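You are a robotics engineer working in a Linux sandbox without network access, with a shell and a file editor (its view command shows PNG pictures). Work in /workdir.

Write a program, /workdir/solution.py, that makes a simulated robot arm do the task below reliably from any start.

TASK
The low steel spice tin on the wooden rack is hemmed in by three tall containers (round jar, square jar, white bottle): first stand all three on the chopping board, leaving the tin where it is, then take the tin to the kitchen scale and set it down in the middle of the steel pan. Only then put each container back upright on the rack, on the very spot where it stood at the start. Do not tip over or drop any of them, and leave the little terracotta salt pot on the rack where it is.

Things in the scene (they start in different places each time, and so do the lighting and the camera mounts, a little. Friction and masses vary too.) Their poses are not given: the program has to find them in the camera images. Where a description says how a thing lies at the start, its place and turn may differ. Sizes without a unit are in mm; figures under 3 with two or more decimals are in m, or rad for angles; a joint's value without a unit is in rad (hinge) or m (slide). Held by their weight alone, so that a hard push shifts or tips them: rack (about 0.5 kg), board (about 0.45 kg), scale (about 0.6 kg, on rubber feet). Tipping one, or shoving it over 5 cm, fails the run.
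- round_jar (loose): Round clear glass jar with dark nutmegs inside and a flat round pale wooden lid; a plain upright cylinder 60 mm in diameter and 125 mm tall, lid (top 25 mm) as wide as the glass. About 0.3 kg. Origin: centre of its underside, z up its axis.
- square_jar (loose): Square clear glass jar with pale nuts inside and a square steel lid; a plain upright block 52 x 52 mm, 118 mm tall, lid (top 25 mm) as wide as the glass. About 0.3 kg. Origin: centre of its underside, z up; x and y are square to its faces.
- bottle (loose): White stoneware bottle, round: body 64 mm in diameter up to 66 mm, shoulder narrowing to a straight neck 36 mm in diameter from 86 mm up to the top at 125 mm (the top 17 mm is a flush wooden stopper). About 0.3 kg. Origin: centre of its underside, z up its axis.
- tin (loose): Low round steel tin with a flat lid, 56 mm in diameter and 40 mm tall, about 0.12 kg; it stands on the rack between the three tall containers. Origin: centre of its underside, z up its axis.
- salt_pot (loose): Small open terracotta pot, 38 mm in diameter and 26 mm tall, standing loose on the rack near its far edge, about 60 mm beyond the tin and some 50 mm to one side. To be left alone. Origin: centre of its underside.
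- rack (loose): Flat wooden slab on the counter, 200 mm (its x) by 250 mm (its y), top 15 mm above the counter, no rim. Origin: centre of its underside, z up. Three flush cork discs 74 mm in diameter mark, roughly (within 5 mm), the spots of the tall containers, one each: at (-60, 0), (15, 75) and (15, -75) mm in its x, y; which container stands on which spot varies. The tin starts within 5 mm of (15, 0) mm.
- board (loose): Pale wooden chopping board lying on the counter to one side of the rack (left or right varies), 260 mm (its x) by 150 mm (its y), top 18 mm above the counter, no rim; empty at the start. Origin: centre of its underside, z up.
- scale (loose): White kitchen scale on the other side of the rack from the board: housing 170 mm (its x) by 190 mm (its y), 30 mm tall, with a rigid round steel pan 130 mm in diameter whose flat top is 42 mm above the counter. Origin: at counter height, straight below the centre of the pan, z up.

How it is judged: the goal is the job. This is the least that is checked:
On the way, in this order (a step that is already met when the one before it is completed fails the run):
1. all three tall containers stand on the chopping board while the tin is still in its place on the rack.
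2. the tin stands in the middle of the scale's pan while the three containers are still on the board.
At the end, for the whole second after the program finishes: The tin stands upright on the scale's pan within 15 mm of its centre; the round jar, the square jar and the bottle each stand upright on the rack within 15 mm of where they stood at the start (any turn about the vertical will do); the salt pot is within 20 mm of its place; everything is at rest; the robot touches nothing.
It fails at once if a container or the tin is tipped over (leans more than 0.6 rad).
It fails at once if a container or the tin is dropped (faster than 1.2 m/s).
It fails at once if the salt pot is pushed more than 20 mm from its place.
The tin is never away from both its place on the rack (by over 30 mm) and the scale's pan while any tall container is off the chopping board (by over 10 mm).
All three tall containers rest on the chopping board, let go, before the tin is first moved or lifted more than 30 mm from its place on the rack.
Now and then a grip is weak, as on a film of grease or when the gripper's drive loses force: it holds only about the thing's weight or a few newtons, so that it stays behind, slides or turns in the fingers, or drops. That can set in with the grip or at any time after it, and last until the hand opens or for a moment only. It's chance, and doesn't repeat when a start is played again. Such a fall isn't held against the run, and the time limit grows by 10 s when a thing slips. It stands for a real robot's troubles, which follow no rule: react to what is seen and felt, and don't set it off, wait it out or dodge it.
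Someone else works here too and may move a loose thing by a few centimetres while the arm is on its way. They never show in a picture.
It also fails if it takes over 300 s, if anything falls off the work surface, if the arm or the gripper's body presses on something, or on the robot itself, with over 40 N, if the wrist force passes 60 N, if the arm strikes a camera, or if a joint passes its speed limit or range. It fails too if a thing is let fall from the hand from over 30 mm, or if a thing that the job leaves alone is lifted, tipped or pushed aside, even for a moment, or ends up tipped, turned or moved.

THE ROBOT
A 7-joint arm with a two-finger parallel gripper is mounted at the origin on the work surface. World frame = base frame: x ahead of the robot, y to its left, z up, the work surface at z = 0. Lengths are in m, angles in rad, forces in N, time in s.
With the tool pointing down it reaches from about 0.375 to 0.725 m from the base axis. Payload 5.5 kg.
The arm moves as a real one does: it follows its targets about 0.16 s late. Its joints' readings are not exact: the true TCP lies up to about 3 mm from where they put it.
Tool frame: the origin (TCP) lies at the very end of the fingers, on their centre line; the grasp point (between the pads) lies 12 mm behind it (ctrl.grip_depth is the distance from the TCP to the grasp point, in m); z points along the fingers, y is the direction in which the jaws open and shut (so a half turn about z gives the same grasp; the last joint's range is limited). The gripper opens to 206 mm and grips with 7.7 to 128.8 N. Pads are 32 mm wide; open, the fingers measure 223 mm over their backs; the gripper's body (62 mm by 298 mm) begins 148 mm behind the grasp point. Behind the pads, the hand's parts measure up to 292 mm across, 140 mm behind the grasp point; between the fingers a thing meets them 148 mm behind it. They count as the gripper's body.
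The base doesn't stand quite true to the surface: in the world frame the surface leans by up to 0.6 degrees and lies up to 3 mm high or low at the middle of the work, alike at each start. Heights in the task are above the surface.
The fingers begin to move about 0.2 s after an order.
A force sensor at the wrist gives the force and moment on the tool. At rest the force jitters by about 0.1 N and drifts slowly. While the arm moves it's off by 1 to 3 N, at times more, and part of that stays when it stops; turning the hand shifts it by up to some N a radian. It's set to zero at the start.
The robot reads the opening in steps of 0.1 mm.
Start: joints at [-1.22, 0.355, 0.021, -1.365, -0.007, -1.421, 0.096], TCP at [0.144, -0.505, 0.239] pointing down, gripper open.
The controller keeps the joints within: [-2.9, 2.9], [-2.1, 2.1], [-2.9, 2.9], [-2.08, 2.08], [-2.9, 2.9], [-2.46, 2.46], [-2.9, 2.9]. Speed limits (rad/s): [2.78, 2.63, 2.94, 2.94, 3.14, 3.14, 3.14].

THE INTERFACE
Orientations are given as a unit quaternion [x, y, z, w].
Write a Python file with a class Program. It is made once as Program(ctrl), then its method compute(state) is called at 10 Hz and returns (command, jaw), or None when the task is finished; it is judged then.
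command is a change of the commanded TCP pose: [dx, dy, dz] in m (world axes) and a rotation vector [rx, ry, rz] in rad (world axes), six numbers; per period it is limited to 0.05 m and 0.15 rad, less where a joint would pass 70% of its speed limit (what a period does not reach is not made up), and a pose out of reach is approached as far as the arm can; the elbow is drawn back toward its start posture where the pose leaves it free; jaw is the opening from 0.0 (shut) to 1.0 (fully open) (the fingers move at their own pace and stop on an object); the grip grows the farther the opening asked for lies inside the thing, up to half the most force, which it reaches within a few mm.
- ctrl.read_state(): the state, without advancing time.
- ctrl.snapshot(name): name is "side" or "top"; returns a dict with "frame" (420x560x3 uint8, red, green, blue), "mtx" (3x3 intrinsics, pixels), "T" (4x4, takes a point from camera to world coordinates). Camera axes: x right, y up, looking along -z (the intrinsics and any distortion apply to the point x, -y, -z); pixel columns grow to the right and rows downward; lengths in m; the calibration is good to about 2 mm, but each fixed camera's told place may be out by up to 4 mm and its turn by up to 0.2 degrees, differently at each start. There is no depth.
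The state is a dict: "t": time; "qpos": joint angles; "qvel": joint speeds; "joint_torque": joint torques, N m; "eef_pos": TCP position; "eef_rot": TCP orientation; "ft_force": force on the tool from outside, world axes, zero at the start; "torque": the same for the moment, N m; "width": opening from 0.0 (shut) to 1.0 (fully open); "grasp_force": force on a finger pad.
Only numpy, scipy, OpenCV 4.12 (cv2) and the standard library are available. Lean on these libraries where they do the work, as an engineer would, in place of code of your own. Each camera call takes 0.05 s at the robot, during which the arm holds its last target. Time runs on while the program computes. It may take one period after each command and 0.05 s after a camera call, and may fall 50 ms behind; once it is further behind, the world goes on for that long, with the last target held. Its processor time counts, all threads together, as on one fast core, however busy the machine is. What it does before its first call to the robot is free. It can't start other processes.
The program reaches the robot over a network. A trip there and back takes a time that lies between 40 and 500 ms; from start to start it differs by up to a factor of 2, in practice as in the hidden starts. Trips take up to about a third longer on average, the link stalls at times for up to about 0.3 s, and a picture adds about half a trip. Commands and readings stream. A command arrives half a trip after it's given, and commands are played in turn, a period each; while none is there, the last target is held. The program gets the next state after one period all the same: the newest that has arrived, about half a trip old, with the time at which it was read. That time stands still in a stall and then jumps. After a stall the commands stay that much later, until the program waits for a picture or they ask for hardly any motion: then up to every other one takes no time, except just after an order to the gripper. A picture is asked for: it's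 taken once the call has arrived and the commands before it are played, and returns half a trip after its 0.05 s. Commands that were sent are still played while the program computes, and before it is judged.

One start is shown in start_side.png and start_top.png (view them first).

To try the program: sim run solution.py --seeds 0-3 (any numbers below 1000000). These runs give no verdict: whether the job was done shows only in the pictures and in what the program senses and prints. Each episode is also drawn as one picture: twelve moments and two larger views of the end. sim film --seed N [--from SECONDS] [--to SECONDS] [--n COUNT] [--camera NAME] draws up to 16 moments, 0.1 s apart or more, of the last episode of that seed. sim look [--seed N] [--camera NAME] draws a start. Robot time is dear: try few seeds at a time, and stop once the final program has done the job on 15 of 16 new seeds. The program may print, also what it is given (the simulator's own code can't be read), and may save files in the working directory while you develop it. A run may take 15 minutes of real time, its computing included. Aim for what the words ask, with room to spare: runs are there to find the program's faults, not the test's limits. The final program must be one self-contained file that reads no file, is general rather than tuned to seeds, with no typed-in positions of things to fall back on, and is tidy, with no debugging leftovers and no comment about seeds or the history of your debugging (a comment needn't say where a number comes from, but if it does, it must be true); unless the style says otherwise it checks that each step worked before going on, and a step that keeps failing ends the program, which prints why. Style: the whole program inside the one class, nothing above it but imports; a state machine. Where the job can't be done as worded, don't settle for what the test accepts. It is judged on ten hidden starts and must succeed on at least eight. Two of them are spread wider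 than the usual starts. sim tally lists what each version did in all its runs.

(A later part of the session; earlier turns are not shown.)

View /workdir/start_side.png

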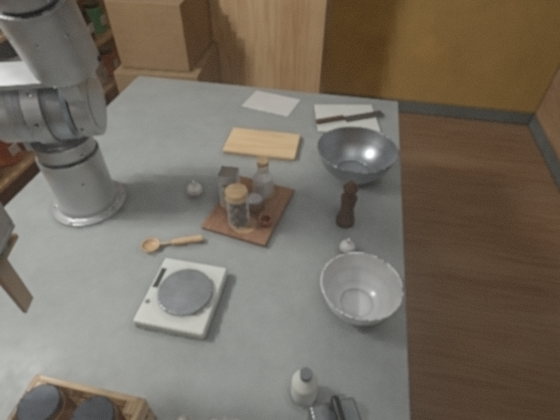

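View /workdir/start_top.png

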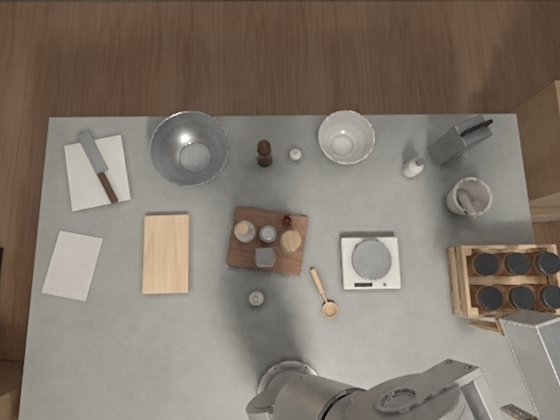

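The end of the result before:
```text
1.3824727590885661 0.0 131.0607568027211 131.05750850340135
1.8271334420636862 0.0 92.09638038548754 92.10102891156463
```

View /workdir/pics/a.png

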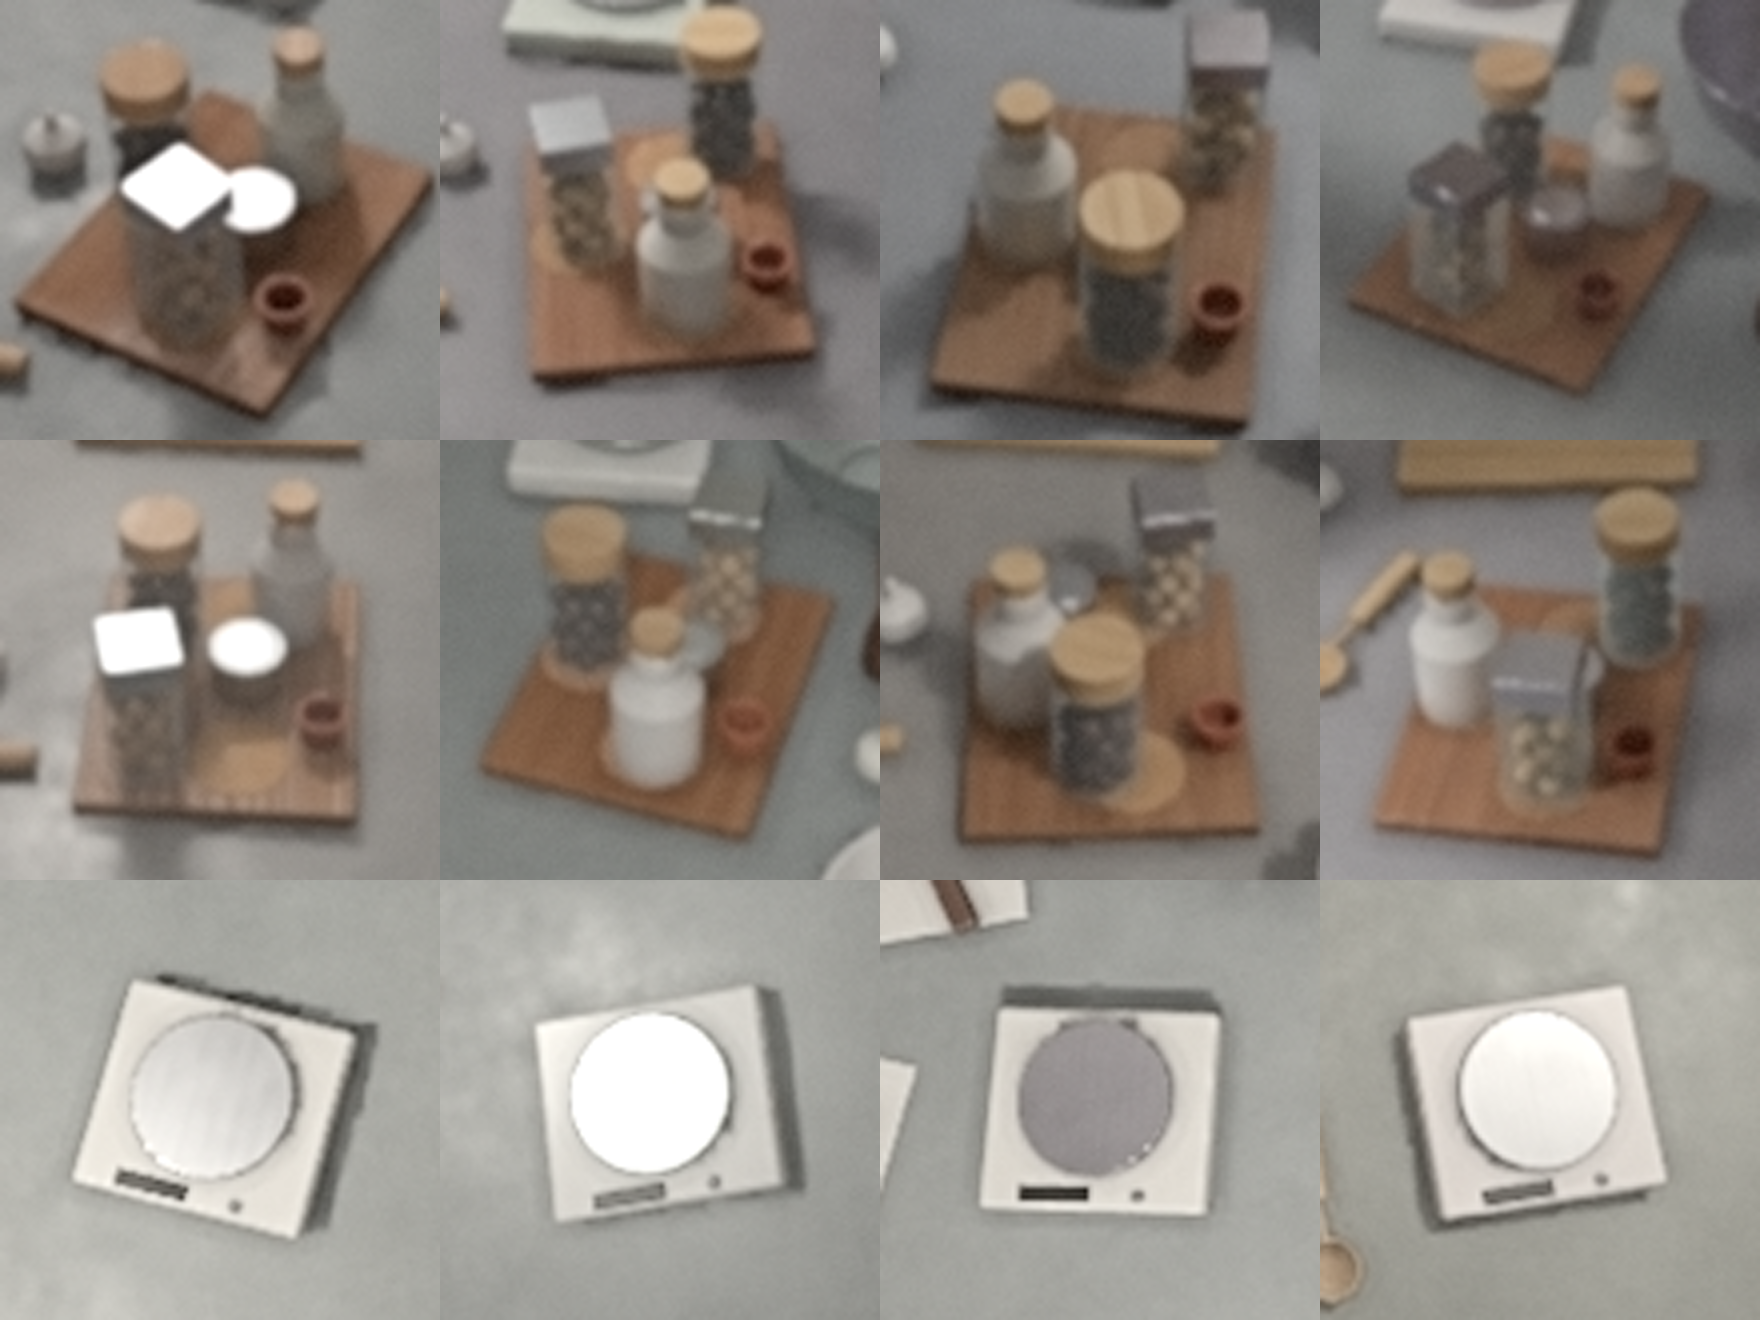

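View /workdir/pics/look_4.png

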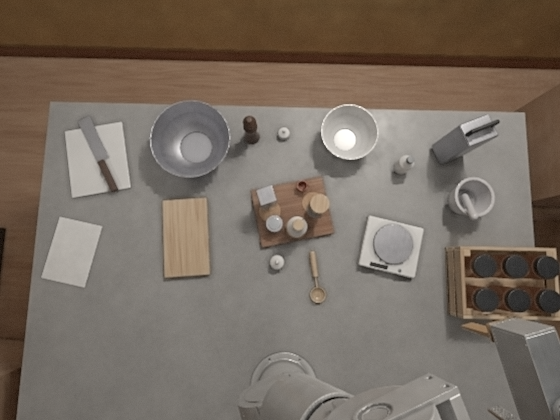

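```bash
cd /workdir; cat > p_head.py <<'E'
import cv2
import numpy as np
from scipy.sparse import coo_matrix
from scipy.sparse.csgraph import dijkstra
from scipy.spatial.transform import Rotation


class Program:
    """Clears the containers off the rack, weighs the tin, and puts the containers back.

    A state machine: each state is a generator that yields one command per period and returns
    the next state. The pose of a thing is [x, y, z of its underside, yaw].
    """

    CONTAINERS = ("round_jar", "square_jar", "bottle")
    MOVABLES = CONTAINERS + ("tin",)
    SUPPORTS = ("rack", "board", "scale")

    # Each thing as a stack of bands: (size below, size above, z below, z above, material).
    # A size is a radius, or (half x, half y, x offset) for a rectangle.
    SHAPES = {
        "round_jar": [(0.030, 0.030, 0.0, 0.100, "grey"), (0.030, 0.030, 0.100, 0.125, "wood")],
        "square_jar": [((0.026, 0.026, 0), (0.026, 0.026, 0), 0.0, 0.093, None),
                       ((0.026, 0.026, 0), (0.026, 0.026, 0), 0.093, 0.118, "grey")],
        "bottle": [(0.032, 0.032, 0.0, 0.066, "grey"), (0.032, 0.018, 0.066, 0.086, "grey"),
                   (0.018, 0.018, 0.086, 0.108, None), (0.018, 0.018, 0.108, 0.125, "wood")],
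        "tin": [(0.028, 0.028, 0.0, 0.040, "grey")],
        "salt_pot": [(0.019, 0.019, 0.0, 0.026, "clay")],
        "rack": [((0.100, 0.125, 0), (0.100, 0.125, 0), 0.0, 0.015, "wood")],
        "board": [((0.130, 0.075, 0), (0.130, 0.075, 0), 0.0, 0.018, "wood")],
        "scale": [((0.085, 0.095, -0.010), (0.085, 0.095, -0.010), 0.0, 0.030, "grey"),
                  (0.065, 0.065, 0.038, 0.042, "grey")],
    }
E
cat > p_vis.py <<'E'

    # ------------------------------------------------------------------ geometry

    @staticmethod
    def wrap(angle, period=2 * np.pi):
        return (angle + period / 2) % period - period / 2

    @staticmethod
    def turn(points, yaw):
        """Rotates xy points about the origin."""
        c, s = np.cos(yaw), np.sin(yaw)
        return np.asarray(points) @ np.array([[c, s], [-s, c]])

    @staticmethod
    def at_height(points, z):
        return np.column_stack([points, np.full(len(points), z)])

    @staticmethod
    def grid(half_x, half_y, step):
        xs, ys = (np.arange(-round(h / step), round(h / step) + 1) * step for h in (half_x, half_y))
        return np.stack(np.meshgrid(xs, ys), -1).reshape(-1, 2)

    def height(self, name):
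        return self.SHAPES[name][-1][3]

    def ring(self, size, yaw, count=32):
        """Points round a cross-section, and the outward normal at each."""
        if np.isscalar(size):
            angles = np.arange(count) * 2 * np.pi / count
            normals = np.column_stack([np.cos(angles), np.sin(angles)])
            return size * normals, normals
        side = np.column_stack([np.ones(count // 4), np.linspace(-0.97, 0.97, count // 4)])
        points = np.vstack([self.turn(side, k * np.pi / 2) for k in range(4)])
        normals = np.vstack([self.turn(side * [1, 0], k * np.pi / 2) for k in range(4)])
        return self.turn(points * size[:2] + [size[2], 0], yaw), self.turn(normals, yaw)

    def distance_to(self, name, points):
        """Signed horizontal distance from xy points to a thing's footprint."""
        pose, size = self.poses[name], self.SHAPES[name][0][0]
        local = self.turn(np.asarray(points) - pose[:2], -pose[3])
        if np.isscalar(size):
            return np.linalg.norm(local, axis=-1) - size
        out = np.abs(local - [size[2], 0]) - size[:2]
        return np.linalg.norm(np.maximum(out, 0), axis=-1) + np.minimum(out.max(-1), 0)

    def level(self, points):
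        """Height of whatever carries a thing standing at xy."""
        return np.max([(self.distance_to(s, points) < 0) * self.height(s) for s in self.SUPPORTS], 0)

    # ------------------------------------------------------------------ vision

    def take_view(self, camera):
        """A picture as a projection matrix, an oriented-edge map and a map per material."""
        shot = self.ctrl.snapshot(camera)
        rgb = cv2.GaussianBlur(shot["frame"].astype(np.float32), (0, 0), 0.6) + 8
        red, green, blue = cv2.split(rgb)
        warmth, redness = (red - blue) / (red + blue), (red - green) / (red + green)
        channels = cv2.merge([cv2.log(red + green + blue + 60), 3 * warmth, 3 * redness])
        gx = cv2.Scharr(channels, -1, 1, 0, scale=1 / 32)
        gy = cv2.Scharr(channels, -1, 0, 1, scale=1 / 32)
        xx, yy, xy = (cv2.transform(p, np.ones((1, 3))) for p in (gx * gx, gy * gy, gx * gy))
        norm = xx + yy + 0.06 * cv2.sqrt(xx + yy) + 1e-9
        wood = np.clip((warmth - 0.125) / 0.05, -1, 1)
        matrix = shot["mtx"] @ np.diag([1, -1, -1]) @ np.linalg.inv(shot["T"])[:3]
        if camera == "side":
            matrix[:, 3] += matrix[:, :2] @ self.side_shift
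        return {"camera": camera, "matrix": matrix, "eye": shot["T"][:3, 3],
                "edge": cv2.merge([(xx - yy) / norm, 2 * xy / norm]),
                "wood": wood, "grey": -wood, "clay": np.clip((redness - 0.2) / 0.08, -1, 1),
                "clear": np.ones_like(wood)}

    @staticmethod
    def project(view, points):
        image = points @ view["matrix"][:, :3].T + view["matrix"][:, 3]
        return image[..., :2] / image[..., 2:]

    def band_outline(self, view, band, pose):
        corners = np.vstack([self.at_height(self.ring(band[k], pose[3])[0], band[2 + k]) for k in (0, 1)])
        return cv2.convexHull(self.project(view, corners + pose[:3]).astype(np.float32))

    def template(self, view, name, pose):
        """What the view should show of a thing: a list of (map, 3D offsets, weights)."""
        bands, eye = self.SHAPES[name], view["eye"] - pose[:3]
        outlines = [self.band_outline(view, band, pose) for band in bands]

        def exposed(points, index):
            pixels = self.project(view, points + pose[:3]).tolist()
            return np.array([all(cv2.pointPolygonTest(o, p, True) < 0.3 for o in outlines[index + 1:])
                             for p in pixels], bool)

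        edges, patches = [], []
        for index, (below, above, z0, z1, material) in enumerate(bands):
            count = 64 if name in self.SUPPORTS else 32
            low, normals = self.ring(below, pose[3], count)
            low, high = self.at_height(low, z0), self.at_height(self.ring(above, pose[3], count)[0], z1)
            tangents = self.at_height(self.turn(normals, np.pi / 2), 0)
            facing = np.sum(np.cross(tangents, high - low) * (eye - low), 1) > 0
            is_top = index == len(bands) - 1
            lines = []
            if is_top or name == "scale":
                lines.append((high, tangents, 1.0))
            if index == 0 or (is_top and name != "scale"):
                lines.append((low[facing], tangents[facing], 0.2 if view["camera"] == "top" else 0.6))
            if below != above:
                away = np.sum(normals * (eye - low)[:, :2], 1) < 0.3
                lines.append((low[away], tangents[away], 1.0))
            if view["camera"] == "side" and name not in self.SUPPORTS:
                limb = facing & ~(np.roll(facing, 1) & np.roll(facing, -1))
                for share in np.arange(0.003, z1 - z0, 0.007) / (z1 - z0):
                    lines.append(((low + share * (high - low))[limb], (high - low)[limb],
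                                  1.0 if is_top or name == "bottle" else 0.4))
            rows = np.vstack([np.column_stack([p, t, np.full(len(p), w)]) for p, t, w in lines]
                             + [np.empty((0, 7))])
            edges.append(rows[exposed(rows[:, :3], index)])
            if material:
                inner = [high[::2] * [s, s, 1] for s in ((0.85, 0.5) if is_top else ())]
                if view["camera"] == "side" or below != above:
                    inner += [(low + s * (high - low))[facing][::2] * [0.9, 0.9, 1] for s in (0.3, 0.6)]
                inner = np.vstack(inner + [np.empty((0, 3))])
                inner = inner[exposed(inner, index)]
                if len(inner):
                    patches.append((material, inner))

        rows = np.vstack(edges)
        points = rows[:, :3] + pose[:3]
        along = self.project(view, points + 1e-3 * rows[:, 3:6]) - self.project(view, points)
        doubled = 2 * np.arctan2(along[:, 0], -along[:, 1])
        weights = np.column_stack([np.cos(doubled), np.sin(doubled)]) * rows[:, 6:] / rows[:, 6].sum()
        return [("edge", rows[:, :3], weights)] + [
            (material, inner, np.full((len(inner), 1), 0.3 / len(inner) / len(patches)))
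            for material, inner in patches]

    def match(self, views, name, pose, places):
        """How well the thing, turned as in `pose`, explains the views at each of the xyz places."""
        total = np.zeros(len(places))
        for view in views:
            matrix = view["matrix"]
            centres = (places @ matrix[:, :3].T + matrix[:, 3]).astype(np.float32)
            for key, offsets, weights in self.template(view, name, pose):
                shifts = (offsets @ matrix[:, :3].T).astype(np.float32)
                u, v, w = (centres[:, k, None] + shifts[:, k] for k in range(3))
                u, v = u / w, v / w
                values = np.atleast_3d(cv2.remap(view[key], u, v, cv2.INTER_LINEAR))
                values *= cv2.remap(view["clear"], u, v, cv2.INTER_LINEAR)[..., None]
                total += values.reshape(len(places), -1) @ weights.ravel().astype(np.float32)
        return total / len(views)

    def best_match(self, views, name, places, yaws):
        centre = np.median(places, 0)
        scores = np.array([self.match(views, name, np.r_[centre, yaw], places) for yaw in yaws])
        k, i = np.unravel_index(scores.argmax(), scores.shape)
        return np.r_[places[i], yaws[k]], scores[k, i]

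    def refine(self, views, name, pose, reach=0.006):
        has_yaw = not np.isscalar(self.SHAPES[name][0][0])
        for half, swing in ((reach, 0.12), (0.002, 0.03)):
            places = self.at_height(pose[:2] + self.grid(half, half, half / 4), pose[2])
            yaws = pose[3] + (np.linspace(-swing, swing, 5) if has_yaw else np.zeros(1))
            pose, score = self.best_match(views, name, places, yaws)
        return pose, score

    def search(self, views, name, places):
        """The best pose over all the places and all turns, and its score."""
        period = {"square_jar": np.pi / 2, "rack": np.pi, "board": np.pi, "scale": 2 * np.pi}.get(name)
        yaws = np.arange(-period / 2, period / 2, np.pi / 16) if period else [0.0]
        return self.best_match(views, name, places, yaws)

    def find_support(self, top, name):
        """Looks for the rack, the board or the scale all over the arm's reach."""
        spots = self.grid(0.8, 0.8, 0.008)
        radius = np.linalg.norm(spots, axis=1)
        spots = spots[(radius > 0.3) & (radius < 0.8) & (spots[:, 0] > 0.25)]
        soft = dict(top, edge=cv2.GaussianBlur(top["edge"], (0, 0), 1.2) * 2)
        pose, _ = self.search([soft], name, self.at_height(spots, 0))
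        return self.refine([top], name, pose, 0.010)
E
cat > t1.py <<'E'
from viz import *
import time,sys
exec(open('p_head.py').read()+open('p_vis.py').read())
np.set_printoptions(precision=3,suppress=True,linewidth=200)
class C:
    def __init__(s,d): s.d=d
    def snapshot(s,n): return s.d[n]
def draw(p,v,f,names,c,half=55,k=3):
    im=cv2.resize(f,None,fx=k,fy=k,interpolation=cv2.INTER_CUBIC)
    for n in names:
        for b in p.SHAPES[n][-1:] if n!='scale' else p.SHAPES[n]:
            ps=p.poses[n]
            for u in p.project(v,p.at_height(p.ring(b[1],ps[3],24)[0],b[3])+ps[:3]): cv2.circle(im,tuple(np.round((u+.5)*k-.5).astype(int).tolist()),1,(0,255,0) if n!='tin' else (0,0,255),-1)
    x,y=(p.project(v,c)*k).astype(int); return cv2.getRectSubPix(im,(2*half*k,2*half*k),(int(x)+.5,int(y)+.5))
if __name__=='__main__':
  ims=[];ims2=[]
  for s in range(24):
    d=load(s)['shots'][0]; p=Program(); p.ctrl=C(d); p.side_shift=np.zeros(2); p.poses={}
    t=time.process_time(); top=p.take_view('top'); side=p.take_view('side'); o=''
    sh=[]
    for n in p.SUPPORTS:
        p.poses[n],sc=p.find_support(top,n); q,s2=p.refine([side],n,p.poses[n],0.016)
        sh.append(q[:2]-p.poses[n][:2]); o+=f' {n} {p.poses[n][[0,1,3]]} {sc:.2f} {s2:.2f} {np.round(sh[-1]*1000)}'
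    print(s,o,round(time.process_time()-t,2)); t=time.process_time()
    p.side_shift=sh[0]; side=p.take_view('side'); o=''
    r=p.poses['rack']; pl=p.at_height(r[:2]+p.turn(p.grid(.1,.125,.004),r[3]),.015)
    for n in p.MOVABLES+('salt_pot',):
        q,sc=p.search([top,side],n,pl); p.poses[n],sc=p.refine([top,side],n,q)
        a,sa=p.refine([top],n,q); b,sb=p.refine([side],n,q)
        _,s2=p.search([top,side],n,pl[np.linalg.norm(pl[:,:2]-q[:2],axis=1)>.02])
        o+=f' {n} {sc:.2f}/{s2:.2f} t{sa:.2f} s{sb:.2f} {np.round((b-a)[:2]*1000)}'
    print('      ',o,round(time.process_time()-t,2))
    ims.append(draw(p,top,d['top']['frame'],p.poses,r[:3],50)); ims2.append(draw(p,top,d['top']['frame'],p.poses,p.poses['scale'][:3],45))
  sheet(ims,6,'pics/a.png'); sheet(ims2,6,'pics/b.png')
E
OMP_NUM_THREADS=1 OPENBLAS_NUM_THREADS=1 python3 t1.py
```

View /workdir/pics/a.png

```text
0  rack [ 0.499 -0.037 -0.301] 0.78 0.76 [-5. -1.] board [ 0.409 -0.351  0.09 ] 0.91 0.94 [-4. -3.] scale [ 0.427  0.338 -0.256] 0.82 0.75 [-8.  2.] 1.9
        round_jar 0.83/0.40 t0.94 s0.74 [-2.  2.] square_jar 0.79/0.47 t0.88 s0.73 [-2.  4.] bottle 0.61/0.39 t0.75 s0.48 [0. 3.] tin 0.84/0.46 t1.12 s0.59 [ 2. -1.] salt_pot 0.29/0.07 t0.26 s0.42 [-6.  7.] 0.42
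1  rack [0.521 0.07  0.241] 0.74 0.75 [  6. -14.] board [ 0.441 -0.317 -0.03 ] 0.91 0.92 [  5. -10.] scale [0.427 0.386 0.015] 0.80 0.68 [  1. -12.] 1.82
        round_jar 0.64/0.46 t0.78 s0.62 [-1.  9.] square_jar 0.69/0.35 t0.85 s0.62 [-3.  9.] bottle 0.68/0.41 t0.78 s0.72 [-3.  8.] tin 0.66/0.54 t1.05 s0.36 [ -2. -10.] salt_pot 0.36/0.08 t0.37 s0.46 [-6.  8.] 0.47
2  rack [ 0.5   -0.093 -0.241] 0.79 0.80 [1. 5.] board [ 0.424 -0.415 -0.181] 0.97 0.96 [-1. -1.] scale [ 0.447  0.277 -0.166] 0.82 0.76 [-3.  5.] 1.89
        round_jar 0.84/0.46 t0.95 s0.82 [-4. -3.] square_jar 0.64/0.38 t0.83 s0.52 [-3. -4.] bottle 0.65/0.41 t0.75 s0.58 [-3. -2.] tin 0.67/0.48 t1.08 s0.28 [ 0. -5.] salt_pot 0.59/0.12 t0.55 s0.69 [-3. -3.] 0.49
3  rack [ 0.59  -0.094  0.045] 0.72 0.76 [ 0. -4.] board [ 0.553 -0.431 -0.136] 0.92 0.85 [0. 3.] scale [0.517 0.271 0.015] 0.80 0.80 [  1. -11.] 1.87
        round_jar 0.79/0.32 t0.83 s0.82 [0. 6.] square_jar 0.63/0.40 t0.66 s0.61 [-0.  3.] bottle 0.64/0.34 t0.78 s0.58 [-0.  7.] tin 0.53/0.42 t1.02 s0.05 [-3.  6.] salt_pot 0.36/0.08 t0.29 s0.45 [-2. -5.] 0.47
4  rack [ 0.583  0.113 -0.271] 0.78 0.58 [-1. -2.] board [ 0.49  -0.231 -0.121] 0.88 0.92 [3. 1.] scale [ 0.48   0.452 -0.015] 0.87 0.76 [-3.  2.] 1.67
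        round_jar 0.72/0.39 t0.90 s0.59 [-0.  7.] square_jar 0.67/0.43 t0.77 s0.60 [4. 3.] bottle 0.69/0.40 t0.82 s0.60 [1. 6.] tin 0.71/0.52 t1.06 s0.40 [-6.  1.] salt_pot 0.40/0.06 t0.56 s0.32 [8. 3.] 0.4
5  rack [ 0.549  0.08  -0.121] 0.76 0.54 [2. 2.] board [ 0.421  0.402 -0.196] 0.74 0.72 [-7.  4.] scale [ 0.42  -0.268 -0.136] 0.84 0.85 [ 0. -3.] 1.81
        round_jar 0.62/0.33 t0.77 s0.54 [-3.  5.] square_jar 0.72/0.38 t0.82 s0.70 [-6.  1.] bottle 0.55/0.31 t0.70 s0.44 [-4.  4.] tin 0.74/0.42 t1.05 s0.48 [-6.  6.] salt_pot 0.40/0.05 t0.38 s0.43 [1. 1.] 0.46
6  rack [ 0.58  -0.033 -0.075] 0.75 0.76 [ 3. -1.] board [ 0.525  0.329 -0.075] 0.83 0.90 [4. 4.] scale [ 0.508 -0.374  0.181] 0.77 0.79 [4. 2.] 1.96
        round_jar 0.77/0.37 t0.79 s0.80 [-2.  5.] square_jar 0.70/0.36 t0.87 s0.56 [-0.  4.] bottle 0.60/0.43 t0.71 s0.60 [-1.  8.] tin 0.49/0.44 t0.39 s0.66 [9. 1.] salt_pot 0.38/0.05 t0.24 s0.57 [1. 6.] 0.45
7  rack [ 0.628  0.068 -0.166] 0.74 0.71 [1. 5.] board [ 0.561 -0.303  0.136] 0.95 0.97 [-1.  0.] scale [ 0.533  0.397 -0.106] 0.86 0.84 [-3. -1.] 1.83
        round_jar 0.80/0.43 t0.90 s0.76 [-4.  2.] square_jar 0.70/0.39 t0.91 s0.52 [-3. -2.] bottle 0.64/0.35 t0.67 s0.64 [-3.  1.] tin 0.58/0.48 t1.05 s0.13 [-1. -4.] salt_pot 0.32/0.03 t0.34 s0.38 [-5.  4.] 0.45
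8  rack [ 0.537 -0.018  0.181] 0.78 0.67 [ -1. -10.] board [ 0.489  0.288 -0.06 ] 0.93 0.77 [-2. -2.] scale [ 0.443 -0.402 -0.136] 0.81 0.75 [-1. -1.] 1.74
        round_jar 0.69/0.42 t0.87 s0.65 [1. 8.] square_jar 0.66/0.38 t0.85 s0.50 [-2.  5.] bottle 0.71/0.40 t0.74 s0.79 [-1.  8.] tin 0.72/0.55 t1.11 s0.45 [-1. 10.] salt_pot 0.33/-0.02 t0.49 s0.29 [6. 4.] 0.44
9  rack [0.545 0.056 0.166] 0.76 0.45 [-9. -1.] board [0.452 0.428 0.166] 0.80 0.82 [-11.   3.] scale [ 0.411 -0.274 -0.211] 0.82 0.80 [-7. -4.] 1.78
        round_jar 0.71/0.33 t0.91 s0.56 [-1.  5.] square_jar 0.77/0.47 t0.83 s0.74 [3. 2.] bottle 0.59/0.35 t0.76 s0.44 [-1.  4.] tin 0.95/0.53 t1.10 s0.82 [0. 5.] salt_pot 0.22/0.01 t0.35 s0.14 [0. 5.] 0.42
10  rack [ 0.641 -0.034 -0.196] 0.74 0.71 [0. 7.] board [ 0.523 -0.342  0.136] 0.92 0.86 [-1.  4.] scale [ 0.532  0.32  -0.09 ] 0.84 0.76 [-4.  6.] 1.68
        round_jar 0.80/0.32 t0.93 s0.69 [-2.  1.] square_jar 0.63/0.40 t0.72 s0.55 [0. 2.] bottle 0.54/0.37 t0.74 s0.38 [-2.  4.] tin 0.53/0.34 t1.03 s0.04 [-1.  4.] salt_pot 0.09/-0.01 t0.08 s0.19 [ -5. -11.] 0.48
11  rack [ 0.616 -0.002 -0.271] 0.78 0.69 [5. 0.] board [ 0.537  0.356 -0.151] 0.94 0.79 [2. 6.] scale [ 0.587 -0.341  0.015] 0.78 0.76 [ 5. -1.] 1.94
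        round_jar 0.78/0.43 t0.92 s0.72 [-2.  7.] square_jar 0.64/0.38 t0.80 s0.55 [-4.  3.] bottle 0.76/0.41 t0.81 s0.78 [-3.  4.] tin 0.78/0.53 t1.07 s0.53 [0. 4.] salt_pot 0.19/0.00 t0.31 s0.08 [0. 2.] 0.39
12  rack [ 0.616  0.06  -0.196] 0.80 0.74 [-4. -2.] board [ 0.579 -0.305 -0.166] 0.69 0.90 [-4. -1.] scale [0.551 0.366 0.03 ] 0.82 0.78 [-10.  -2.] 1.68
        round_jar 0.71/0.36 t0.84 s0.66 [-4.  5.] square_jar 0.68/0.38 t0.86 s0.54 [-3.  1.] bottle 0.73/0.34 t0.74 s0.76 [-3.  3.] tin 0.64/0.61 t1.10 s0.24 [-8.  8.] salt_pot 0.33/0.10 t0.32 s0.38 [ 2. -4.] 0.41
13  rack [ 0.543  0.093 -0.136] 0.74 0.64 [-6.  5.] board [ 0.463 -0.26  -0.196] 0.83 0.91 [-6.  1.] scale [0.413 0.431 0.166] 0.87 0.72 [-7.  6.] 1.82
        round_jar 0.73/0.36 t0.83 s0.65 [-2.  0.] square_jar 0.76/0.43 t0.84 s0.68 [-1. -2.] bottle 0.73/0.33 t0.74 s0.74 [-3.  1.] tin 0.74/0.58 t1.10 s0.39 [3. 2.] salt_pot 0.25/-0.02 t0.19 s0.34 [-5. -1.] 0.48
14  rack [ 0.567 -0.013  0.211] 0.69 0.67 [  1. -10.] board [0.474 0.341 0.09 ] 0.86 0.85 [ 2. -8.] scale [ 0.468 -0.349 -0.211] 0.86 0.83 [ 0. -7.] 1.87
        round_jar 0.69/0.40 t0.71 s0.76 [-1.  6.] square_jar 0.69/0.44 t0.82 s0.57 [1. 1.] bottle 0.59/0.31 t0.71 s0.53 [-1.  7.] tin 0.61/0.52 t1.09 s0.16 [-3.  8.] salt_pot 0.47/0.04 t0.40 s0.54 [3. 1.] 0.46
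15  rack [ 0.571  0.082 -0.256] 0.71 0.71 [-4. -8.] board [ 0.479  0.39  -0.06 ] 0.75 0.80 [-2.  1.] scale [ 0.474 -0.275  0.181] 0.87 0.80 [-1. -4.] 1.81
        round_jar 0.65/0.33 t0.77 s0.67 [3. 9.] square_jar 0.70/0.35 t0.89 s0.61 [2. 8.] bottle 0.55/0.39 t0.65 s0.60 [4. 8.] tin 0.69/0.46 t1.05 s0.44 [2. 8.] salt_pot 0.36/-0.01 t0.26 s0.51 [2. 7.] 0.46
16  rack [ 0.52  -0.015 -0.09 ] 0.84 0.76 [ 3. -8.] board [ 0.406 -0.352  0.136] 0.72 0.91 [4. 1.] scale [0.444 0.317 0.09 ] 0.86 0.77 [ 1. -3.] 1.75
        round_jar 0.71/0.47 t0.88 s0.73 [-1.  9.] square_jar 0.65/0.34 t0.89 s0.46 [-3.  6.] bottle 0.66/0.38 t0.71 s0.67 [-1.  9.] tin 0.56/0.50 t0.60 s0.56 [-1. 10.] salt_pot 0.39/0.11 t0.42 s0.39 [-4.  3.] 0.42
17  rack [ 0.581  0.016 -0.075] 0.72 0.59 [ 4. -5.] board [0.459 0.382 0.045] 0.63 0.81 [ 2. -4.] scale [ 0.489 -0.315  0.06 ] 0.80 0.88 [ 4. -9.] 1.74
        round_jar 0.72/0.31 t0.81 s0.69 [-4.  2.] square_jar 0.67/0.38 t0.74 s0.63 [-3.  3.] bottle 0.60/0.36 t0.70 s0.54 [-2.  4.] tin 0.56/0.52 t0.94 s0.19 [ 0. -1.] salt_pot 0.26/-0.01 t0.19 s0.40 [4. 9.] 0.46
18  rack [ 0.56   0.065 -0.256] 0.75 0.74 [ 4. -1.] board [0.517 0.396 0.03 ] 0.80 0.89 [-2. 10.] scale [ 0.487 -0.304  0.121] 0.84 0.82 [0. 2.] 1.81
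        round_jar 0.67/0.41 t0.81 s0.77 [-8.  9.] square_jar 0.62/0.36 t0.84 s0.51 [-6.  8.] bottle 0.53/0.41 t0.72 s0.60 [-6. 10.] tin 0.47/0.44 t1.04 s0.01 [-5.  6.] salt_pot 0.40/0.08 t0.37 s0.57 [-7. 12.] 0.45
19  rack [ 0.58   0.08  -0.271] 0.74 0.69 [ 1. -6.] board [0.495 0.399 0.015] 0.89 0.82 [-1. -2.] scale [ 0.498 -0.284 -0.03 ] 0.87 0.80 [-2. -8.] 2.07
        round_jar 0.63/0.40 t0.78 s0.56 [-1. 10.] square_jar 0.71/0.38 t0.82 s0.62 [-3.  2.] bottle 0.70/0.33 t0.76 s0.69 [-3.  5.] tin 0.76/0.57 t1.04 s0.52 [-5.  1.] salt_pot 0.37/0.08 t0.28 s0.48 [2. 1.] 0.49
20  rack [0.504 0.003 0.   ] 0.71 0.63 [ 3. -6.] board [0.431 0.336 0.196] 0.87 0.86 [ 3. -4.] scale [ 0.451 -0.347 -0.121] 0.76 0.75 [ 3. -1.] 1.85
        round_jar 0.71/0.44 t0.73 s0.77 [-3.  6.] square_jar 0.72/0.45 t0.81 s0.64 [-2.  2.] bottle 0.64/0.40 t0.74 s0.58 [-2.  4.] tin 0.76/0.51 t1.11 s0.47 [-5.  6.] salt_pot 0.52/0.03 t0.50 s0.59 [-3. -4.] 0.4
21  rack [ 0.517 -0.028 -0.256] 0.73 0.80 [-4. -6.] board [ 0.425  0.327 -0.166] 0.78 0.89 [-4. -7.] scale [ 0.447 -0.371  0.09 ] 0.83 0.78 [-6. -7.] 1.8
        round_jar 0.73/0.33 t0.79 s0.69 [-1.  2.] square_jar 0.68/0.35 t0.82 s0.55 [-2.  2.] bottle 0.58/0.34 t0.72 s0.45 [-2.  1.] tin 0.85/0.37 t1.05 s0.68 [-1. -2.] salt_pot 0.42/0.05 t0.30 s0.56 [ 0. -3.] 0.47
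22  rack [ 0.528 -0.019  0.09 ] 0.76 0.65 [0. 3.] board [0.457 0.363 0.136] 0.81 0.85 [-4.  6.] scale [ 0.433 -0.339 -0.226] 0.87 0.77 [-2.  1.] 1.93
        round_jar 0.67/0.36 t0.80 s0.59 [-3.  6.] square_jar 0.72/0.46 t0.93 s0.54 [-4.  2.] bottle 0.72/0.35 t0.73 s0.76 [-3.  3.] tin 0.66/0.55 t1.09 s0.34 [-8.  2.] salt_pot 0.28/0.03 t0.37 s0.26 [-7.  6.] 0.44
23  rack [ 0.626 -0.03  -0.241] 0.68 0.67 [-4.  0.] board [ 0.545 -0.387 -0.121] 0.81 0.94 [-4.  1.] scale [ 0.546  0.316 -0.075] 0.87 0.82 [-8. -6.] 1.7
        round_jar 0.73/0.31 t0.79 s0.69 [1. 2.] square_jar 0.81/0.42 t0.90 s0.73 [-2.  2.] bottle 0.62/0.40 t0.64 s0.65 [-2.  3.] tin 0.74/0.51 t1.06 s0.47 [-6.  1.] salt_pot 0.36/0.05 t0.23 s0.54 [-3.  2.] 0.42
```

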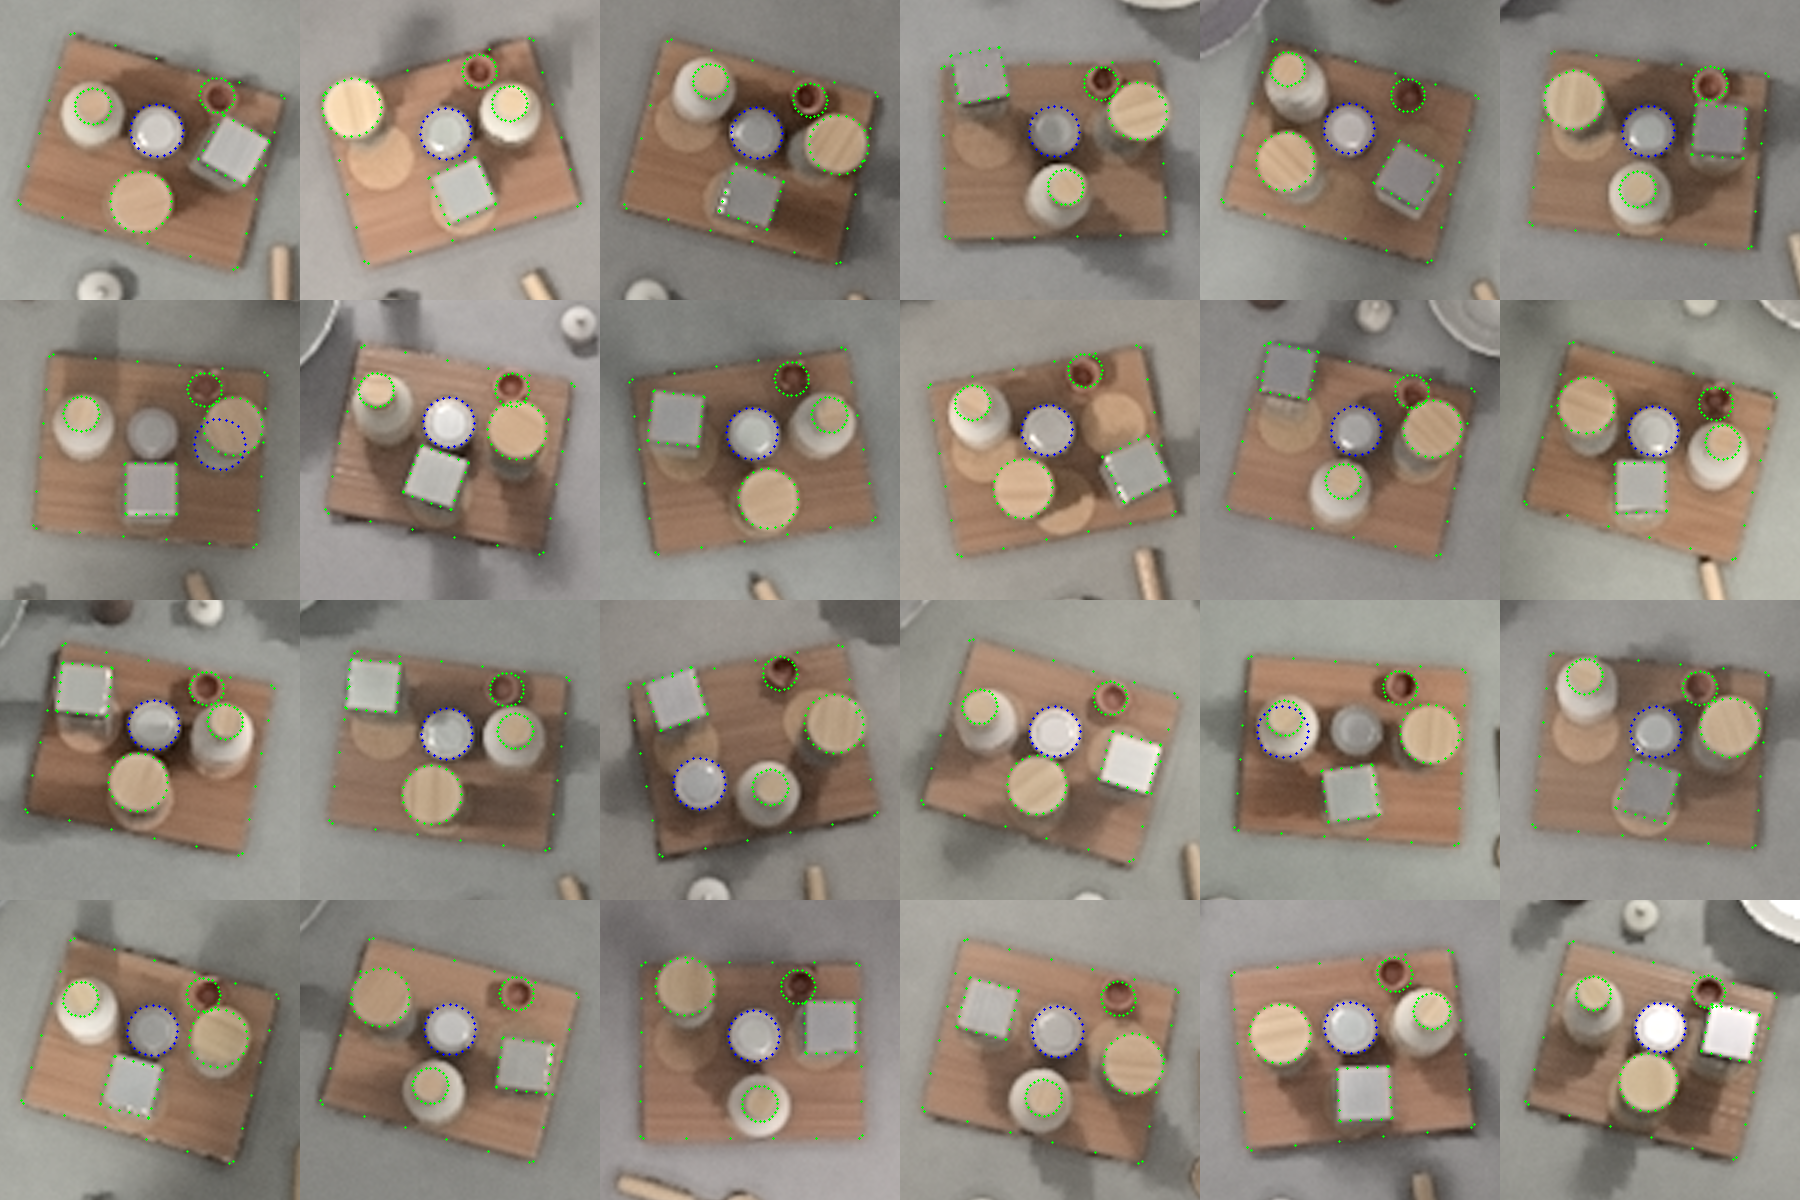

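```bash
cd /workdir; cat > p_exp.py <<'E'

    def __init__(s,ctrl):
        s.ctrl=ctrl; s.side_shift=np.zeros(2); s.poses={}; s.log=[]; s.shots=[]; s.g=s.run(); s.jaw=1.; s.tag=''
    def compute(s,st):
        s.st=st
        r=next(s.g,None); s.log.append((dict(st),s.cmd.copy(),s.jaw,s.tag))
        if r is None:
            import pickle; pickle.dump((s.log,s.shots),open('/workdir/data/exp.pkl','wb'))
        return r
    def step(s,p):
        d=p-s.cmd; s.cmd=p.copy(); return np.r_[d[:3],0,0,d[3]],s.jaw
    def move(s,g,T):
        a=s.cmd.copy(); g=np.array(g); n=int(T*10)
        for k in range(1,n+1): yield s.step(a+(g-a)*(1-np.cos(np.pi*k/n))/2)
    def wait(s,T):
        for k in range(int(T*10)): yield s.step(s.cmd)
    def shot(s):
        s.shots.append(({n:s.ctrl.snapshot(n) for n in('top','side')},s.ctrl.read_state()))
    def run(s):
        R=Rotation.from_quat(s.st['eef_rot']).as_matrix(); s.cmd=np.r_[s.st['eef_pos'],np.arctan2(R[1,0],R[0,0])]
        top,side=s.take_view('top'),s.take_view('side')
        for n in s.SUPPORTS: s.poses[n],_=s.find_support(top,n)
        r=s.poses['rack']; pl=s.at_height(r[:2]+s.turn(s.grid(.1,.125,.004),r[3]),.015)
        q,_=s.search([top,side],'round_jar',pl); q,_=s.refine([top],'round_jar',q); print(q)
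        x,y=q[:2]; w=r[3]; s.jaw=.1/.206; s.tag='go'
        yield from s.move([x,y,.24,w],3); yield from s.move([x,y,.17,w],1); yield from s.wait(1.5); s.shot()
        s.tag='down'; yield from s.move([x,y,.085,w],1.5); yield from s.wait(1); s.shot()
        s.tag='close'; s.jaw=.066/.206; yield from s.wait(1.5)
        for j in (61,60,59,58,57,56,54,50): s.jaw=j/206; yield from s.wait(.8)
        s.tag='lift'; yield from s.move([x,y,.13,w],1); yield from s.wait(1.5); s.shot()
        b=s.poses['board']; s.tag='carry'; yield from s.move([.37,y-.02,.13,w],1); yield from s.move([b[0],b[1],.13,w],3); yield from s.wait(1.5)
        s.tag='lower'; yield from s.move([b[0],b[1],.098,w],1); yield from s.wait(1); f0=s.st['ft_force'][2]
        s.tag='touch'
        while s.st['ft_force'][2]<f0+3 and s.cmd[2]>.07: yield s.step(s.cmd-[0,0,.0003,0])
        yield from s.wait(1.5); s.tag='open'; s.jaw=.1/.206; yield from s.wait(1.5)
        yield from s.move([b[0],b[1],.18,w],1); yield from s.wait(.5); s.shot()
        yield from s.move([.35,0,.2,0],2); yield from s.wait(.5); s.shot()
        c=s.poses['scale'];yield from s.move([c[0],c[1],.2,.7],2); yield from s.wait(.5); s.shot()
        yield from s.move([.2,.4,.2,1.1],2); yield from s.wait(.5); s.shot()
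        yield from s.move([.7,0,.2,-1],3); yield from s.wait(.5); s.shot()
E
cat p_head.py p_vis.py p_exp.py > exp.py; time sim run exp.py --seeds 0
cat > l.py <<'E'
from viz import *
np.set_printoptions(precision=1,suppress=True,linewidth=200)
log,shots=pickle.load(open('data/exp.pkl','rb'))
for i,(st,c,j,t) in enumerate(log):
    if i<370 and (i%3==0 or t=='touch' and i%2==0): print(i,t,'%.2f'%st['t'],c[:3]*1000,(st['eef_pos']-c[:3])*1000,st['ft_force'],st['torque']*100,'%.1f %.1f %.1f'%(j*206,st['width']*206,st['grasp_force']))
sheet([s[0][n]['frame'][:,40:480] for n in('top','side') for s in shots],4,'pics/a.png')
E
python3 l.py
```

View /workdir/pics/a.png

```text
seed 0: stopped at 40.36 s: the force at the wrist passed 60 N (40.36 s, 1.45 s of it while the program computed)
  peaks (forces smoothed over 0.04 s; joint_speed as a share of its limit): {'wrist_N': 60.12, 'joint_speed': 0.19}
  printed:
    [ 0.4365643  -0.01781697  0.015       0.        ]
seed 0 drawn, picture: /workdir/pics/film_25_0.png
1 run

real	0m29.774s
user	0m0.020s
sys	0m0.007s
Traceback (most recent call last):
  File "/workdir/l.py", line 3, in <module>
    log,shots=pickle.load(open('data/exp.pkl','rb'))
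                          ~~~~^^^^^^^^^^^^^^^^^^^^^
FileNotFoundError: [Errno 2] No such file or directory: 'data/exp.pkl'
```

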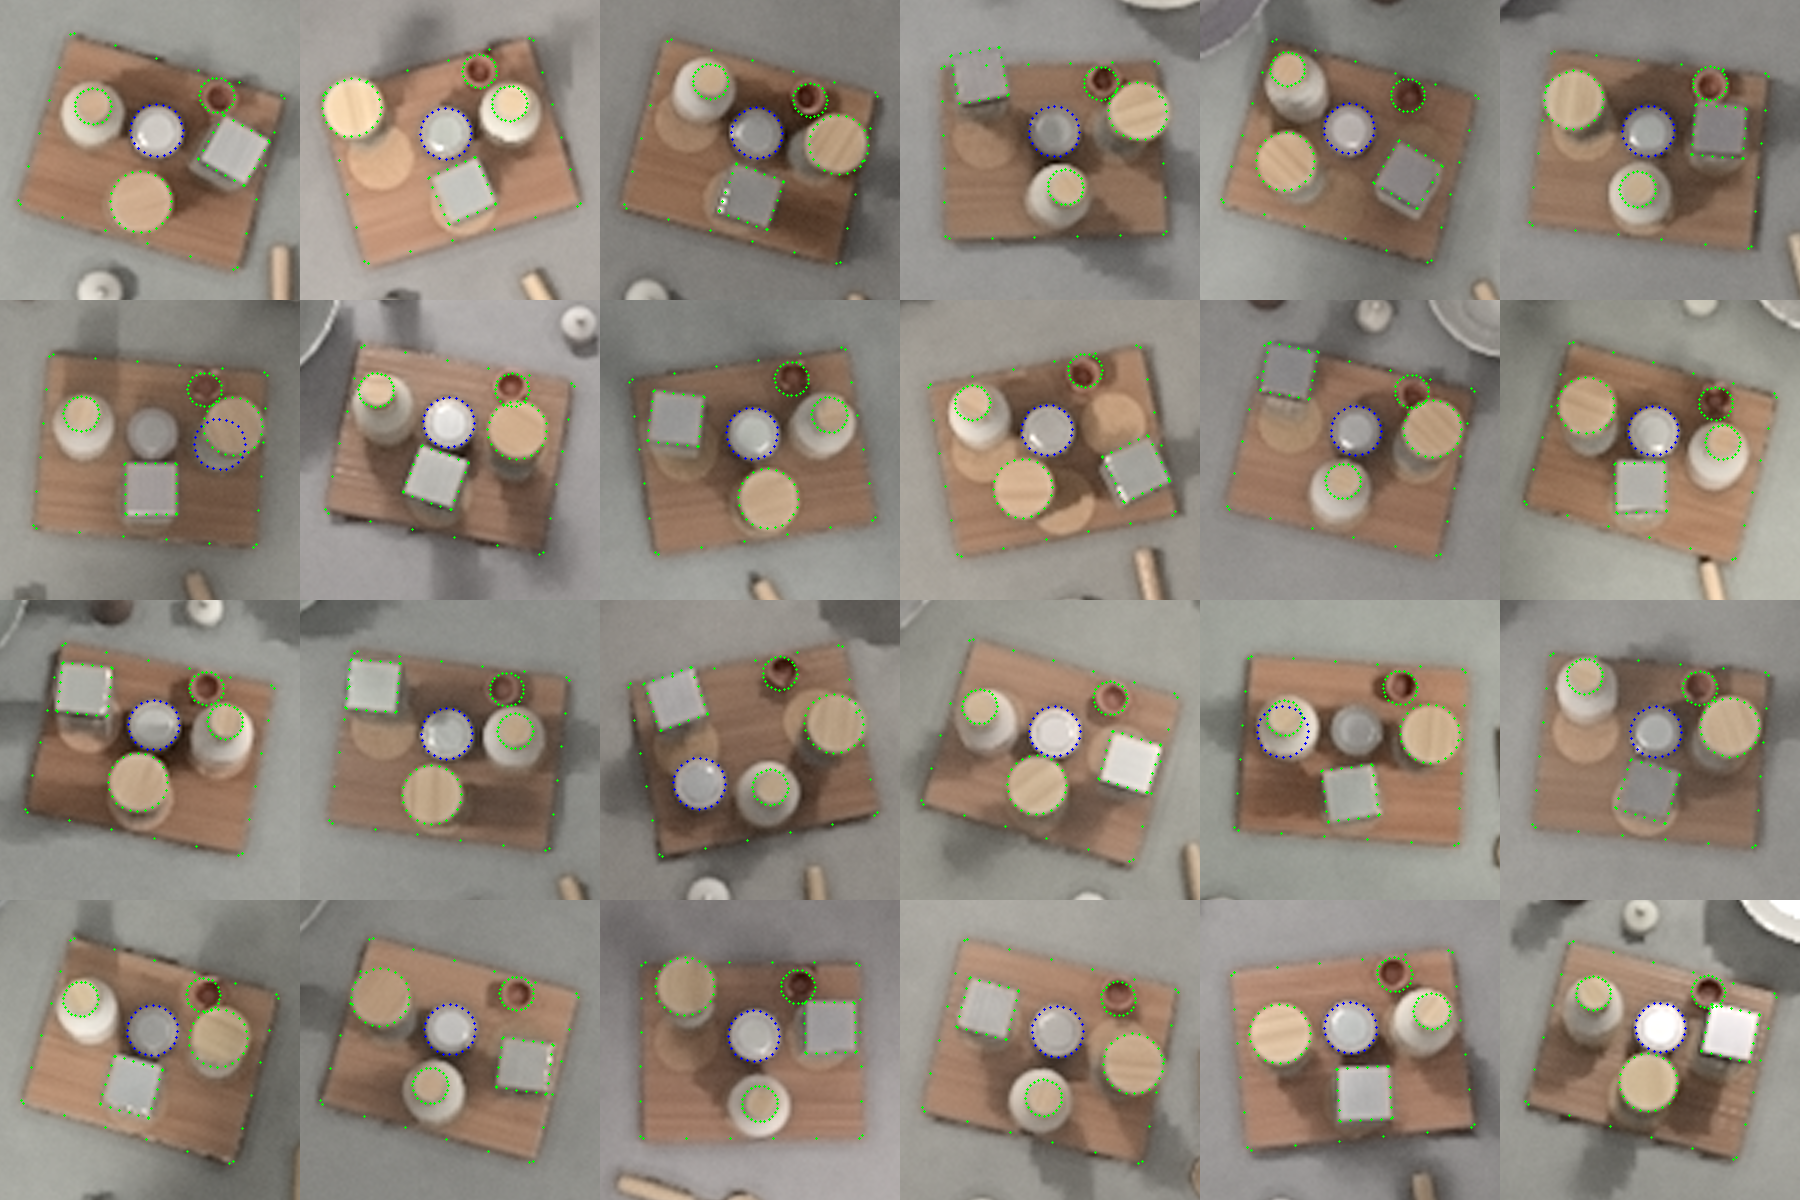

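View /workdir/pics/film_25_0.png

```bash
cd /workdir; ls . data pics; sim tally
```

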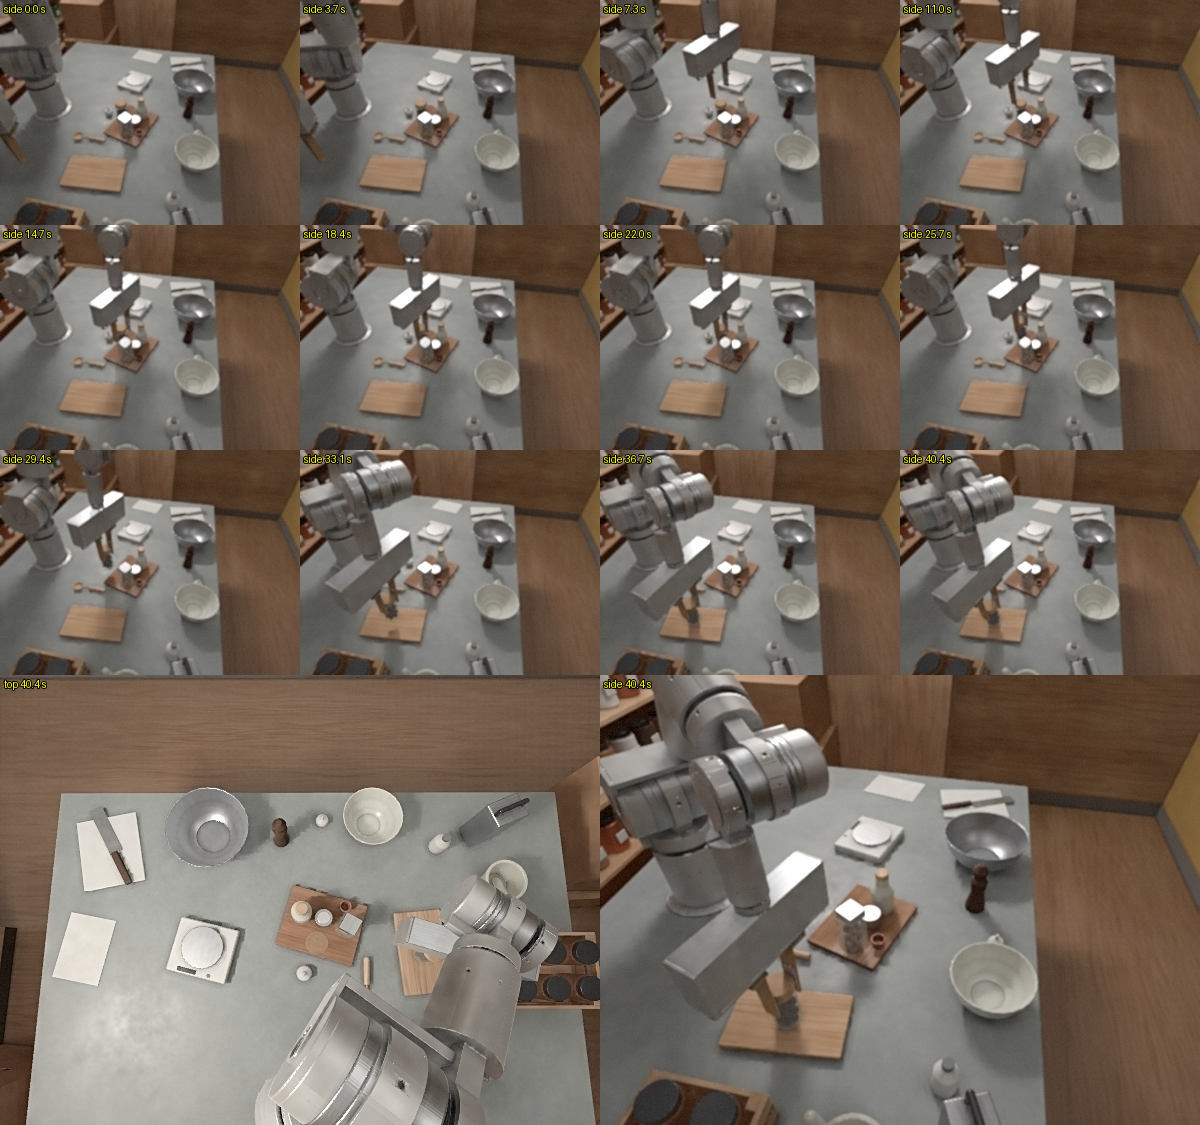

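```text
.:
data
exp.py
grab.py
l.py
log.txt
p_exp.py
p_head.py
p_vis.py
pics
start_side.png
start_top.png
t1.py
viz.py
z.py

data:
s0.pkl
s1.pkl
s10.pkl
s11.pkl
s12.pkl
s13.pkl
s14.pkl
s15.pkl
s16.pkl
s17.pkl
s18.pkl
s19.pkl
s2.pkl
s20.pkl
s21.pkl
s22.pkl
s23.pkl
s3.pkl
s4.pkl
s5.pkl
s6.pkl
s7.pkl
s8.pkl
s9.pkl

pics:
a.png
b.png
film_25_0.png
look_1.png
look_2.png
look_3.png
look_4.png
version 1, grab.py: 24 runs, on seeds 0-23; peak wrist force 0 N, highest fall 0 mm, largest shift of a thing to be left alone 0 mm
version 2, exp.py: 1 runs, on seeds 0; peak wrist force 60 N, highest fall 0 mm, largest shift of a thing to be left alone 334 mm
The program as it stands hasn't run.
```

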